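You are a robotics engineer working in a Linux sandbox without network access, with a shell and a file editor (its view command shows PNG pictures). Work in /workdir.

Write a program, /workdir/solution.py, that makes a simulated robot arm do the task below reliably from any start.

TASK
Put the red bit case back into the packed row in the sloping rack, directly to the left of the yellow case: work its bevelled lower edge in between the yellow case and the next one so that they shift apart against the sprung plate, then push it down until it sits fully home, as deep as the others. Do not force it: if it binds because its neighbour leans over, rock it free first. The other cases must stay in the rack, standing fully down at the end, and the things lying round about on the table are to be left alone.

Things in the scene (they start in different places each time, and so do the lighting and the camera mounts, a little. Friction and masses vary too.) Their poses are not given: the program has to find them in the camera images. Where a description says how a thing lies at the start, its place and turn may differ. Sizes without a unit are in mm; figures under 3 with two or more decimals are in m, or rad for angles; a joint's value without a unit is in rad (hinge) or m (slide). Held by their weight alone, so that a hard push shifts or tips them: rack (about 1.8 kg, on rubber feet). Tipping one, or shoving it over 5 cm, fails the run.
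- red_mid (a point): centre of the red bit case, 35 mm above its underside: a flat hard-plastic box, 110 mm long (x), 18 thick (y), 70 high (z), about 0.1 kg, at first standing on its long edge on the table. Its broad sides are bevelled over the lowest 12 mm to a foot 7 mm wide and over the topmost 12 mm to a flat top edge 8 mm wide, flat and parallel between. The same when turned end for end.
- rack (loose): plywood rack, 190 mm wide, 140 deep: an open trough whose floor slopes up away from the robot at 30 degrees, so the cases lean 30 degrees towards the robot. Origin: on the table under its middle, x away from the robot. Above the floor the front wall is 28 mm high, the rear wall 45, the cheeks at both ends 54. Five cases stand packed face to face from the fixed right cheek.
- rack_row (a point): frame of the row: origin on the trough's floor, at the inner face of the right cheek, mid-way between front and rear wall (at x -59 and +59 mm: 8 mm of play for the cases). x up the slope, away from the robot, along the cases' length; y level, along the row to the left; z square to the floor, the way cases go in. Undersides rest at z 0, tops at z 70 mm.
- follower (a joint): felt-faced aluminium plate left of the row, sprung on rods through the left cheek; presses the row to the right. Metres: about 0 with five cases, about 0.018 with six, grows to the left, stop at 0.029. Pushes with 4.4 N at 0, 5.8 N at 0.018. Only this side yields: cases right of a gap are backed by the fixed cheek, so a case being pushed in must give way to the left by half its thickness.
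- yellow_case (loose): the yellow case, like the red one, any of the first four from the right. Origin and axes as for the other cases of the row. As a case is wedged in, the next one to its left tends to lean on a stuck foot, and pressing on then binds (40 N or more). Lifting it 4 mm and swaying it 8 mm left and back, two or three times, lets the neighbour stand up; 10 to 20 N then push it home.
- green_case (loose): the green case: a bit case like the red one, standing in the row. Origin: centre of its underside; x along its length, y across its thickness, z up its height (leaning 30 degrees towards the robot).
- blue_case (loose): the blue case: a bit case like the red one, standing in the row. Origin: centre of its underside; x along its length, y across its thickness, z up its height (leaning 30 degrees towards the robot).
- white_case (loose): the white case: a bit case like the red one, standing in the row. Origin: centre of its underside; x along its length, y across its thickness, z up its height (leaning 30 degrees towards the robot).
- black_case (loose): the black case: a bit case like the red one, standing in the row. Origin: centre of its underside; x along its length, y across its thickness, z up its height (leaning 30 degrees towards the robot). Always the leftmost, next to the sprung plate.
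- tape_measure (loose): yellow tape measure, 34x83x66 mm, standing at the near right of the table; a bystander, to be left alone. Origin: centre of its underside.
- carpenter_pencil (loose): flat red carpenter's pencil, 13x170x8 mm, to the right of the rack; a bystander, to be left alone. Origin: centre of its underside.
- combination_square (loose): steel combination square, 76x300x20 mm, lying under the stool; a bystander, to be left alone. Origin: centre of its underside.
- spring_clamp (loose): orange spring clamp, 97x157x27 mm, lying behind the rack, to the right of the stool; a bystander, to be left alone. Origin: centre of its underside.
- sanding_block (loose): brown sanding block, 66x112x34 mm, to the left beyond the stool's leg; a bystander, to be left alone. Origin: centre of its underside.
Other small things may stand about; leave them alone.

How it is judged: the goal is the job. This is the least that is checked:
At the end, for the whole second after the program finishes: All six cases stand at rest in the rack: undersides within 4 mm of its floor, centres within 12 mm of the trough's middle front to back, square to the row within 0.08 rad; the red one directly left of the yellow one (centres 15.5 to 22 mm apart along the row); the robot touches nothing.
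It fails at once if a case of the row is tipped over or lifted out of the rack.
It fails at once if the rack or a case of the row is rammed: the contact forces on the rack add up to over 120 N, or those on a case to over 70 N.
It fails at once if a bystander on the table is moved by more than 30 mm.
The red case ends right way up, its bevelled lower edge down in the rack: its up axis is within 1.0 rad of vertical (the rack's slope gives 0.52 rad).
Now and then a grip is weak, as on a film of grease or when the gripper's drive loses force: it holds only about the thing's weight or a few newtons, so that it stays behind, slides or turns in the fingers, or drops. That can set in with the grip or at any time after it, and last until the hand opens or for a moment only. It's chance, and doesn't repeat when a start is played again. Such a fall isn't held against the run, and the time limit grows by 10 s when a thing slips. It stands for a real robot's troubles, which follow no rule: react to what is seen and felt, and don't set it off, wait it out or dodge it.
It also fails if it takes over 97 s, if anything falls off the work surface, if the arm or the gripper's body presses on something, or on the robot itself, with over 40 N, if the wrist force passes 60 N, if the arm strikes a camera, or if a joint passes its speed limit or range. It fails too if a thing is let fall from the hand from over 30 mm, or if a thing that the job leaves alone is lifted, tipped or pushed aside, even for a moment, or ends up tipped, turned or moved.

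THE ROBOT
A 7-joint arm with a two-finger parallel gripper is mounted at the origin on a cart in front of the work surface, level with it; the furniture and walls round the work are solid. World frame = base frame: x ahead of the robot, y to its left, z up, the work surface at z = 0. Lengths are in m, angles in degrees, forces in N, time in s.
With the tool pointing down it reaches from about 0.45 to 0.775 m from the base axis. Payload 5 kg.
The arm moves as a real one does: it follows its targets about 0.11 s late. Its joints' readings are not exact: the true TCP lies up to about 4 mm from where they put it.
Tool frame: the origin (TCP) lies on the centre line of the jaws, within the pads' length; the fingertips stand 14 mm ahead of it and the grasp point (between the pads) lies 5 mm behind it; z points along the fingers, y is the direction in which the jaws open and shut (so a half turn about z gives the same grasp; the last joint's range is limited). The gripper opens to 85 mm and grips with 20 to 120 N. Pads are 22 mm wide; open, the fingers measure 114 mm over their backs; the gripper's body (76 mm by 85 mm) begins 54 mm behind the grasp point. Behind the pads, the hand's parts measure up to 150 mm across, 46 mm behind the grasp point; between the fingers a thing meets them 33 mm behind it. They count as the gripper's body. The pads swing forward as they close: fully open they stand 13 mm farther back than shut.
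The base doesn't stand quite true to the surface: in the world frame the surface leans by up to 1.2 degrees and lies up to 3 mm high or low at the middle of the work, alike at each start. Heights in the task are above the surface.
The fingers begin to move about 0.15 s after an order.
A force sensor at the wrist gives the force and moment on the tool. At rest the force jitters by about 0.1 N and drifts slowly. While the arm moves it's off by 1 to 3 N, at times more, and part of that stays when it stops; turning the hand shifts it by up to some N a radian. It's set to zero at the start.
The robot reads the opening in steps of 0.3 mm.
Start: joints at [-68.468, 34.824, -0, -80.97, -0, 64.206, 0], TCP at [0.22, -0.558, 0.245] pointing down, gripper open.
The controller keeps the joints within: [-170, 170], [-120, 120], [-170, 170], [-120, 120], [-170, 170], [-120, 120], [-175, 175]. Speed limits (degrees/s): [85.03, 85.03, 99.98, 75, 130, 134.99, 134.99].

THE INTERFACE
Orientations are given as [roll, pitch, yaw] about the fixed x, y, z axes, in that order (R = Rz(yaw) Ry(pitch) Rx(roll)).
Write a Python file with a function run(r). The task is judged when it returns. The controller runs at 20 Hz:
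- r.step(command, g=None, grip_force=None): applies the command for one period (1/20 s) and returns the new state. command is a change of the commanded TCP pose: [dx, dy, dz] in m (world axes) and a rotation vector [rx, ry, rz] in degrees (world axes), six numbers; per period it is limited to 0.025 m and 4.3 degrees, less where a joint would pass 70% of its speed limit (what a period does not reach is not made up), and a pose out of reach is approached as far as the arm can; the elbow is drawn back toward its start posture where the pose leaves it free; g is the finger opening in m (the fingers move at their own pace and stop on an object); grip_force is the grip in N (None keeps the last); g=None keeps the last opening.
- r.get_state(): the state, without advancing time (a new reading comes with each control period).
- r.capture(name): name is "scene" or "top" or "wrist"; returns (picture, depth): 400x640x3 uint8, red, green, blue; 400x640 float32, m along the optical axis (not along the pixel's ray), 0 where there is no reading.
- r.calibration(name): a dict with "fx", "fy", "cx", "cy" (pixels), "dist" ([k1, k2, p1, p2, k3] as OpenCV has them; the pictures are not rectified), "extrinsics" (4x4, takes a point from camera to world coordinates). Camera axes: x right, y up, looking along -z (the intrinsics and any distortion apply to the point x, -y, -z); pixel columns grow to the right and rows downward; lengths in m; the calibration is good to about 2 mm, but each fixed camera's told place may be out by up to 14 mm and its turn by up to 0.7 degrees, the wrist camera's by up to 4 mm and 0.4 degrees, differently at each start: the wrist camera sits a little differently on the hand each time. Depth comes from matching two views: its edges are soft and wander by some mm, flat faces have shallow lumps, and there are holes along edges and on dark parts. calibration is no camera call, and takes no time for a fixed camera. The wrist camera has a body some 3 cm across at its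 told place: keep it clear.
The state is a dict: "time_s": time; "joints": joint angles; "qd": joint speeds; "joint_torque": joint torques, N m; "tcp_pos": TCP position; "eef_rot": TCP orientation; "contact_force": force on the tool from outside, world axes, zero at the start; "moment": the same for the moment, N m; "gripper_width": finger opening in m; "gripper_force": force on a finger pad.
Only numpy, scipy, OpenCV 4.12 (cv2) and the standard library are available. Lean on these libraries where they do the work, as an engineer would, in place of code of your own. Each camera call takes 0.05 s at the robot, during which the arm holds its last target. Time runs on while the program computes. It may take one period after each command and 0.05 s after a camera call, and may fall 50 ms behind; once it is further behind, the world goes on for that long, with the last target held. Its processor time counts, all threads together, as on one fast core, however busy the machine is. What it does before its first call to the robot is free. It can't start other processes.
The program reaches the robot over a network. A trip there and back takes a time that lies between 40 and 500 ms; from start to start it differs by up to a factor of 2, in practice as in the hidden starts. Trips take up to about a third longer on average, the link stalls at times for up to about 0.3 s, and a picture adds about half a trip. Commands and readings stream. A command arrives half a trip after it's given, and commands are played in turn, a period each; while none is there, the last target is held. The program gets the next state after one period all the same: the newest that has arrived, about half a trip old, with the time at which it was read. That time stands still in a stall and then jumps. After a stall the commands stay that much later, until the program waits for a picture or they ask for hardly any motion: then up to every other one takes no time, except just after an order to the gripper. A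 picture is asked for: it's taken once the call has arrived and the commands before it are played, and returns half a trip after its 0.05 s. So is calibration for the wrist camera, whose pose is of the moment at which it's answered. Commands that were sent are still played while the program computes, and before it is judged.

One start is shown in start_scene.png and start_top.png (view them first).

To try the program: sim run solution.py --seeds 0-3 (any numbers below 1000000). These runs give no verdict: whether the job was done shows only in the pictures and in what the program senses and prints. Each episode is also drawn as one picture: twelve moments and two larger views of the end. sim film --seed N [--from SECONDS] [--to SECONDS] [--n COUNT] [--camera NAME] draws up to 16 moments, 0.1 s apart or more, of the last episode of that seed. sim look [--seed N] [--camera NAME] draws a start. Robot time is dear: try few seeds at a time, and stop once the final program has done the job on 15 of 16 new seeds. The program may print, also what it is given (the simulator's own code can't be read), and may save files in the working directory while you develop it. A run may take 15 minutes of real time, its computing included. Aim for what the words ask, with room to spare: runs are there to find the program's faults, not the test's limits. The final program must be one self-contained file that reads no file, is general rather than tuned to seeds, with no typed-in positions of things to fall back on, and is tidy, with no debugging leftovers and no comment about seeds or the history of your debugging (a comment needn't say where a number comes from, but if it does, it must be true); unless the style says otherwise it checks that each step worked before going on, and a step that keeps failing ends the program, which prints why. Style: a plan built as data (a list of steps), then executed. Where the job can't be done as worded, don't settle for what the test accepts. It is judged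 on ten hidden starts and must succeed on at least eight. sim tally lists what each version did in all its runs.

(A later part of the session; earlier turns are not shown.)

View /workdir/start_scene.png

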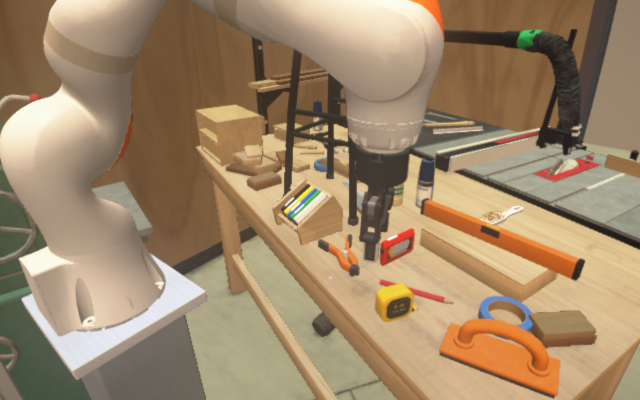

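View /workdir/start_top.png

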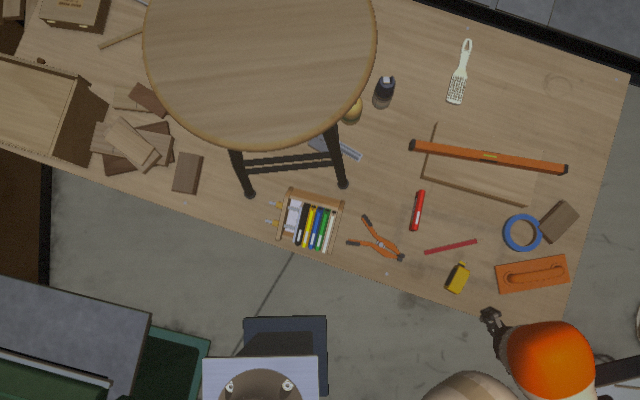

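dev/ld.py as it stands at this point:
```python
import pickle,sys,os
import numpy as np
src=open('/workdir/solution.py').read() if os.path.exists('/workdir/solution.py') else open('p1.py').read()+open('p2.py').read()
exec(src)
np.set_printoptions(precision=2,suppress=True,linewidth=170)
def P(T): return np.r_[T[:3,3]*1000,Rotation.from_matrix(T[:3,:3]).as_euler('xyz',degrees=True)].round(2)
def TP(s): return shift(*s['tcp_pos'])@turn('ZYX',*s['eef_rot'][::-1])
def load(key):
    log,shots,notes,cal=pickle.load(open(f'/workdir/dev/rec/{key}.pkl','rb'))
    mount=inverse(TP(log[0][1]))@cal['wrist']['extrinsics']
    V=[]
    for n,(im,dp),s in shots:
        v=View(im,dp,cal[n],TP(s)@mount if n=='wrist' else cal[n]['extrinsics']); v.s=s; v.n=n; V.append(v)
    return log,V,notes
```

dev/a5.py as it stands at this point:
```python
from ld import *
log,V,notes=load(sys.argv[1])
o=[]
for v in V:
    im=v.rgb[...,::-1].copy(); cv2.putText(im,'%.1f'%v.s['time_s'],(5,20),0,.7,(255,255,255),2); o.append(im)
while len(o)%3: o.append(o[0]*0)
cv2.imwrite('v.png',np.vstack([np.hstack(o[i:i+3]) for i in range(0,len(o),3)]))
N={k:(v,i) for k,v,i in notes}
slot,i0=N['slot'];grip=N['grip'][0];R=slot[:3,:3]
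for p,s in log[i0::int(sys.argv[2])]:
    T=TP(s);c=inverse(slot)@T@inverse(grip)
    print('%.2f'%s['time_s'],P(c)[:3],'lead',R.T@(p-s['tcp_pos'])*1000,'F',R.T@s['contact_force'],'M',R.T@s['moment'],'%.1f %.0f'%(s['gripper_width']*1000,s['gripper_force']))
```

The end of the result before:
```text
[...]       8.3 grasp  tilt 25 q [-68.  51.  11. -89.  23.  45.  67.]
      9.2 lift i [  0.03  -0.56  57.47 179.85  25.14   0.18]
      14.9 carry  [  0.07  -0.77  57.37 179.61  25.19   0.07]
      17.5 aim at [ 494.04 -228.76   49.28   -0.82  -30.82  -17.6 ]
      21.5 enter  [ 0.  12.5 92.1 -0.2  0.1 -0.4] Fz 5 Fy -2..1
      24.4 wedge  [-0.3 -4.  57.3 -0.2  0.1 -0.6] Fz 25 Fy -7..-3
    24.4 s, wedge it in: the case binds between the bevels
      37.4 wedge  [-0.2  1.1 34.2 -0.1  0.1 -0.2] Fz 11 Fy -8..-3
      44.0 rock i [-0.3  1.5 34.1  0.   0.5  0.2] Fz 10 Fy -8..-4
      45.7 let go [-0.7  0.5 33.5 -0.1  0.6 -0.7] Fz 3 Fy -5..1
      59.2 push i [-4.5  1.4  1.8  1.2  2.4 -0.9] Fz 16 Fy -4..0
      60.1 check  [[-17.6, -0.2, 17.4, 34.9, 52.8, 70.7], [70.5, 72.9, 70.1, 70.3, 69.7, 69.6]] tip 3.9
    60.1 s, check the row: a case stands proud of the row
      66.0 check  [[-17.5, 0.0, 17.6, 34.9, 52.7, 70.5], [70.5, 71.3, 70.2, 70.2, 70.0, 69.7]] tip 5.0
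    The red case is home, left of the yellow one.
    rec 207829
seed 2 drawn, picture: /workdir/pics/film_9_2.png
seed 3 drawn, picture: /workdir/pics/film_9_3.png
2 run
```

```bash
cd /workdir/dev; cat > a5.py <<'E'
from ld import *
log,V,notes=load(sys.argv[1]);t0,t1,k=float(sys.argv[2]),float(sys.argv[3]),int(sys.argv[4])
o=[]
for v in V:
    if not t0-1<=v.s['time_s']<=t1+1 and len(sys.argv)<6: continue
    im=v.rgb[...,::-1].copy()
    im=im[:,120:520] .copy(); cv2.putText(im,'%.1f'%v.s['time_s'],(5,20),0,.7,(255,255,255),2); o.append(im)
while len(o)%5: o.append(o[0]*0)
if o: cv2.imwrite('v.png',np.vstack([np.hstack(o[i:i+5]) for i in range(0,len(o),5)]))
for i,(p,s) in list(enumerate(log))[::k]:
    if not t0<=s['time_s']<=t1: continue
    n=[x for x in notes if x[2]>=i] or notes[-1:]; name,(slot,grip,case,z,_),_=n[0]; R=slot[:3,:3]
    T=TP(s);c=inverse(slot)@T@(inverse(grip) if name[:3] in('ent','wed','roc') else shift(z=.0143))
    print('%.2f'%s['time_s'],name[:5],P(c)[:3].round(1),'lead',(R.T@(p-s['tcp_pos'])*1000).round(1),'F',(R.T@(s['contact_force']-z)).round(1),'%.1f %.0f'%(s['gripper_width']*1000,s['gripper_force']))
E
python3 a5.py 207829 19 25 3; python3 a5.py 207829 45 66 6 all
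```

View /workdir/dev/v.png

```text
19.09 enter [ 0.  -8.7 72.4] lead [ 0.1  0.1 -0.5] F [ 0.  -0.1  0.1] 15.8 79
19.25 enter [ 0.  -8.6 72.1] lead [ 0.1 -0.  -0.4] F [ 0.1 -0.1  0.1] 15.8 79
19.40 enter [ 0.  -8.7 71.9] lead [ 0.   0.  -0.5] F [ 0.1 -0.2 -0. ] 15.8 79
19.53 enter [-0.  -8.7 71.6] lead [ 0.1  0.  -0.5] F [ 0.1 -0.1  0. ] 15.8 79
19.69 enter [ 0.  -8.7 71.3] lead [ 0.1  0.  -0.4] F [ 0.1 -0.1  0.1] 15.8 79
19.85 enter [-0.  -8.7 70.9] lead [ 0.1 -0.  -0.5] F [ 0.1 -0.2 -0.1] 15.8 79
20.00 enter [ 0.  -8.7 70.7] lead [ 0.1 -0.  -0.5] F [-0.   0.1  0.3] 15.8 79
20.15 enter [ 0.  -8.6 70.4] lead [ 0.1 -0.  -0.4] F [-0.1 -0.2  0.1] 15.8 79
20.30 enter [-0.  -8.7 70.1] lead [ 0.1 -0.  -0.5] F [-0.1  0.1  0.1] 15.8 79
20.46 enter [-0.  -8.6 69.8] lead [ 0.1 -0.  -0.4] F [ 0. -0.  0.] 15.8 79
20.61 enter [ 0.  -8.6 69.5] lead [ 0.1 -0.  -0.5] F [0.1 0.1 0.2] 15.8 79
20.75 enter [ 0.  -8.6 69.2] lead [ 0.1  0.2 -0.7] F [-0.2 -0.1  0.3] 15.8 79
20.89 enter [ 0.  -8.6 68.8] lead [ 0.   0.2 -0.7] F [0.  0.1 0.5] 15.8 79
21.04 enter [-0.  -8.4 68.4] lead [ 0.1  0.3 -0.7] F [-0.2  0.3  0.3] 15.8 79
21.18 enter [ 0.  -8.3 68. ] lead [ 0.1  0.3 -0.7] F [-0.1  0.2  0.5] 15.8 79
21.36 enter [-0.1 -8.2 67.6] lead [ 0.1  0.4 -0.7] F [-0.2 -1.   2.7] 15.8 79
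21.49 enter [-0.  -8.1 67.2] lead [ 0.1  0.4 -0.7] F [ 0.3 -2.1  5.3] 15.8 80
21.66 wedge [-0.2 -8.2 66.7] lead [ 0.1  0.6 -0.9] F [ 0.7 -2.9 10.1] 15.8 80
21.81 wedge [-0.2 -8.  66.4] lead [ 0.1  0.7 -1.1] F [ 0.7 -3.3 10.2] 15.8 80
21.94 wedge [-0.2 -7.8 65.6] lead [ 0.1  0.7 -1. ] F [ 0.3 -3.4 10.1] 15.8 80
22.10 wedge [-0.2 -7.5 65.1] lead [ 0.2  0.7 -1.1] F [ 0.2 -3.8 10.2] 15.8 80
22.26 wedge [-0.2 -7.2 64.4] lead [ 0.1  0.6 -1. ] F [ 0.1 -3.9 10.3] 15.8 80
22.39 wedge [-0.3 -7.  64. ] lead [ 0.2  0.7 -1.1] F [ 0.1 -4.1 10.7] 15.8 80
22.55 wedge [-0.3 -6.8 63.3] lead [ 0.2  0.7 -1. ] F [ 0.4 -4.4 10.8] 15.8 80
22.69 wedge [-0.3 -6.5 62.9] lead [ 0.2  0.7 -1.1] F [ 0.2 -4.7 11.2] 15.8 80
22.86 wedge [-0.3 -6.2 62.2] lead [ 0.2  0.7 -1. ] F [ 0.2 -4.7 11.1] 15.8 80
23.00 wedge [-0.2 -6.  61.7] lead [ 0.2  0.8 -1.1] F [ 0.2 -5.  11.7] 15.8 81
23.15 wedge [-0.3 -5.7 61. ] lead [ 0.2  0.7 -1. ] F [ 0.3 -5.  11.7] 15.8 81
23.31 wedge [-0.3 -5.4 60.6] lead [ 0.2  0.7 -1.1] F [ 0.3 -5.1 12.4] 15.8 81
23.44 wedge [-0.2 -5.2 59.9] lead [ 0.1  0.8 -1.1] F [ 0.3 -5.1 12.5] 15.8 81
23.61 wedge [-0.3 -5.  59.4] lead [ 0.2  0.8 -1.1] F [ 0.2 -5.6 13.2] 15.8 81
23.75 wedge [-0.4 -4.7 58.9] lead [ 0.3  0.8 -1.2] F [ 0.2 -5.6 13.6] 15.8 81
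23.91 wedge [-0.4 -4.5 58.3] lead [ 0.2  0.9 -1.2] F [ 0.9 -6.4 20.8] 15.8 82
24.05 wedge [-0.3 -4.2 57.8] lead [ 0.2  0.6 -0.6] F [-0.  -5.3  6.8] 15.8 80
24.46 wedge [-0.3 -4.  57.3] lead [0.2 0.4 0. ] F [-0.3 -5.5  8.2] 15.8 80
24.61 wedge [ 0.1 -3.9 57.4] lead [0.1 0.3 1.4] F [-0.6 -5.2  5.7] 15.8 80
24.76 wedge [ 0.1 -3.9 58.1] lead [0.2 0.4 2.7] F [-1.  -5.3 -0. ] 15.8 79
24.91 wedge [ 0.2 -3.8 60. ] lead [0.1 0.7 1.3] F [-0.1 -3.7  0.7] 15.8 79
45.09 let g [ -5.9   0.1 113.6] lead [-0.1 -0.1  6.8] F [ 0.8 -0.1  2.2] 28.1 0
45.40 let g [ -6.   -0.  120.4] lead [-0.  0. -0.] F [0.6 0.  1. ] 12.1 0
45.92 push  [ -6.    0.  120.4] lead [ 0.1  0.5 -4.8] F [-0.1 -0.   0.3] 0.0 0
46.23 push  [ -6.    0.6 114.4] lead [ 0.   0.1 -0.5] F [ 0.1  0.  -0.3] 0.0 0
46.53 push  [ -6.    0.6 113.9] lead [ 0.1  0.  -0.2] F [0.1 0.  0. ] 0.0 0
46.82 push  [ -6.    0.6 113.5] lead [ 0.   0.  -0.8] F [ 0.1 -0.   0.1] 0.0 0
47.14 push  [ -6.    0.6 112.6] lead [ 0.   0.  -0.6] F [ 0.2 -0.1 -0. ] 0.0 0
47.42 push  [ -6.    0.6 111.8] lead [ 0.   0.  -0.7] F [-0.1  0.   0.2] 0.0 0
47.74 push  [ -6.    0.6 111. ] lead [ 0.   0.  -0.7] F [ 0.1 -0.1  0.1] 0.0 0
48.03 push  [ -6.    0.6 110.1] lead [ 0.   0.  -0.7] F [ 0.  -0.1  0. ] 0.0 0
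48.33 push  [ -6.    0.6 109.2] lead [ 0.   0.  -0.5] F [-0.   0.1 -0. ] 0.0 0
48.62 push  [ -6.    0.7 108.4] lead [ 0.  -0.  -0.7] F [-0.   0.   0.1] 0.0 0
48.94 push  [ -6.    0.6 107.6] lead [ 0.   0.  -0.7] F [-0.   0.1  0.1] 0.0 0
49.23 push  [ -6.    0.6 106.8] lead [ 0.   0.  -0.7] F [ 0.2 -0.  -0.1] 0.0 0
49.54 push  [ -6.    0.6 105.9] lead [ 0.1  0.  -0.6] F [0.1 0.1 0.2] 0.0 0
49.83 push  [ -6.    0.6 105.2] lead [ 0.   0.  -0.8] F [ 0.  -0.1  0. ] 0.0 0
50.14 push  [ -6.    0.7 104.3] lead [ 0.  -0.  -0.6] F [ 0.2 -0.1  0.4] 0.0 0
50.44 push  [ -6.    0.6 103.5] lead [ 0.   0.  -1.4] F [ 0.1 -0.7  3.6] 0.0 2
50.73 push  [ -6.    0.6 102.1] lead [ 0.1  0.1 -1.2] F [ 0.1 -0.9  3.8] 0.0 2
51.04 push  [ -6.    0.6 100.5] lead [ 0.1  0.1 -0.9] F [ 0.2 -1.2  3.8] 0.0 2
51.32 push  [-6.1  0.6 99.3] lead [ 0.1  0.1 -1.1] F [ 0.1 -1.2  4.2] 0.0 2
51.62 push  [-6.   0.5 98. ] lead [ 0.1  0.1 -1. ] F [-0.1 -1.2  4.3] 0.0 2
51.93 push  [-6.   0.5 96.6] lead [ 0.1  0.1 -1. ] F [ 0.3 -1.6  4.6] 0.0 2
52.23 push  [-6.   0.6 95.4] lead [ 0.1  0.1 -1.3] F [ 0.1 -1.6  4.6] 0.0 2
52.53 push  [-6.   0.5 94. ] lead [ 0.1  0.2 -1.2] F [ 0.1 -1.5  4.9] 0.0 2
52.84 push  [-6.   0.5 92.7] lead [ 0.1  0.1 -1.2] F [ 0.2 -1.9  5. ] 0.0 2
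53.11 push  [-6.   0.5 91.4] lead [ 0.1  0.1 -1.2] F [ 0.1 -2.   5.2] 0.0 3
53.43 push  [-6.   0.6 90. ] lead [ 0.1  0.1 -1.1] F [ 0.2 -2.1  5.4] 0.0 3
53.73 push  [-6.   0.5 88.6] lead [ 0.1  0.1 -1. ] F [ 0.3 -2.4  5.4] 0.0 3
54.03 push  [-6.   0.5 87.3] lead [ 0.1  0.2 -1.3] F [-0.  -2.5  5.4] 0.0 3
54.34 push  [-6.   0.5 85.9] lead [ 0.1  0.2 -1.2] F [ 0.3 -2.3  5.8] 0.0 3
54.64 push  [-6.   0.5 84.6] lead [ 0.1  0.2 -1.1] F [ 0.2 -2.5  6.1] 0.0 3
54.94 push  [-6.   0.5 83.3] lead [ 0.1  0.2 -1.1] F [ 0.4 -2.8  5.6] 0.0 3
55.24 push  [-6.   0.4 81.8] lead [ 0.1  0.2 -1.3] F [ 0.3 -2.7  5.6] 0.0 3
55.54 push  [-6.   0.4 80.5] lead [ 0.   0.2 -1.2] F [ 0.3 -2.8  5.6] 0.0 3
55.84 push  [-6.   0.4 79.2] lead [ 0.1  0.2 -1.2] F [ 0.3 -2.9  5.6] 0.0 3
56.14 push  [-6.   0.5 77.8] lead [ 0.   0.2 -1.1] F [ 0.5 -3.1  6.1] 0.0 3
56.43 push  [-6.   0.4 76.6] lead [ 0.   0.3 -1.2] F [ 1.  -3.2  6. ] 0.0 3
56.73 push  [-6.   0.4 75.2] lead [ 0.   0.2 -1.1] F [ 1.1 -3.2  6.4] 0.0 3
57.04 push  [-5.9  0.4 73.9] lead [-0.   0.2 -1.1] F [ 1.  -3.4  6. ] 0.0 3
57.32 push  [-6.2  0.4 72.8] lead [ 0.3  0.2 -0.4] F [-1.4 -3.6 10.8] 0.0 5
57.62 push  [-6.4  0.4 72.5] lead [ 0.5  0.3 -0.5] F [-2.7 -3.9 12.5] 0.0 6
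57.93 push  [-6.6  0.4 72.2] lead [ 0.7  0.3 -0.5] F [-3.6 -4.  14. ] 0.0 7
58.24 push  [-6.7  0.4 71.9] lead [0.7 0.2 0.2] F [-4.9 -4.2 15.4] 0.0 8
58.52 push  [-6.1  0.5 73.8] lead [ 0.2 -0.4 13.5] F [ 0.2  0.1 -0.6] 0.0 0
58.84 push  [-6.   0.1 88.6] lead [ 0.  -0.1  2.8] F [-0.3  0.5 -0.1] 0.0 0
59.37 check [-6.   0.  91.4] lead [0.  0.  5.3] F [ 0.1 -0.  -0. ] 0.0 0
59.65 check [ -6.1   0.  100.6] lead [ 0.1 -0.   4.9] F [ 0.4 -0.3  0.4] 0.0 0
60.21 check [ -6.   -0.  105.5] lead [ 0.  -0.  -6.3] F [-0.2  0.1 -0.2] 0.0 0
60.51 check [-6.  -0.1 91.6] lead [ -0.   -0.  -12.2] F [-0.3 -0.1 -0.2] 0.0 0
60.82 check [-6.  -0.2 79.5] lead [ 0.1  0.  -0.1] F [-0.  -0.1 -0.2] 0.0 0
61.09 check [-6.  -0.2 79.3] lead [ 0.1  0.  -0.6] F [ 0.2 -0.   0.2] 0.0 0
61.35 check [-6.  -0.2 78.8] lead [ 0.   0.  -0.9] F [-0.1 -0.1 -0. ] 0.0 0
61.70 check [-6.  -0.2 78.1] lead [ 0.  -0.  -0.7] F [-0.1  0.   0. ] 0.0 0
61.99 check [-6.1 -0.2 77.3] lead [ 0.1  0.  -0.7] F [ 0.1  0.1 -0.3] 0.0 0
62.31 check [-6.  -0.2 76.4] lead [ 0.  -0.  -0.8] F [ 0.1 -0.  -0.2] 0.0 0
62.61 check [-6.  -0.2 75.5] lead [ 0.   0.  -0.7] F [-0.   0.1  0.1] 0.0 0
62.92 check [-6.  -0.2 74.6] lead [ 0.   0.  -0.7] F [ 0.2  0.1 -0.2] 0.0 0
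63.22 check [-6.  -0.2 73.8] lead [ 0.1 -0.  -0.8] F [-0.1  0.   0.2] 0.0 0
63.51 check [-6.  -0.2 72.9] lead [ 0.1  0.  -0.7] F [-0.2  0.3  0. ] 0.0 0
63.82 check [-6.  -0.2 72.1] lead [ 0.   0.  -0.4] F [0.6 0.1 6.7] -0.0 3
64.11 check [-6.2 -0.2 71.7] lead [ 0.2  0.  -0.5] F [-0.8 -0.4  9.3] -0.0 5
64.41 check [-6.4 -0.2 71.2] lead [ 0.5  0.  -0.5] F [-2.5 -0.5 12. ] -0.0 6
64.71 check [-6.6 -0.2 70.9] lead [ 0.7 -0.  -0.5] F [-4.  -0.4 13.8] -0.0 7
65.01 check [-6.8 -0.2 70.6] lead [0.8 0.  3. ] F [-5.1 -0.5 15.8] -0.0 8
65.26 check [-6.2 -0.2 74.9] lead [ 0.2  0.2 26. ] F [-0.6 -0.1 -1.3] 0.0 0
65.60 check [ -5.9  -0.  101. ] lead [-0.1  0.   3.3] F [0.  0.2 0.9] 0.0 0
```

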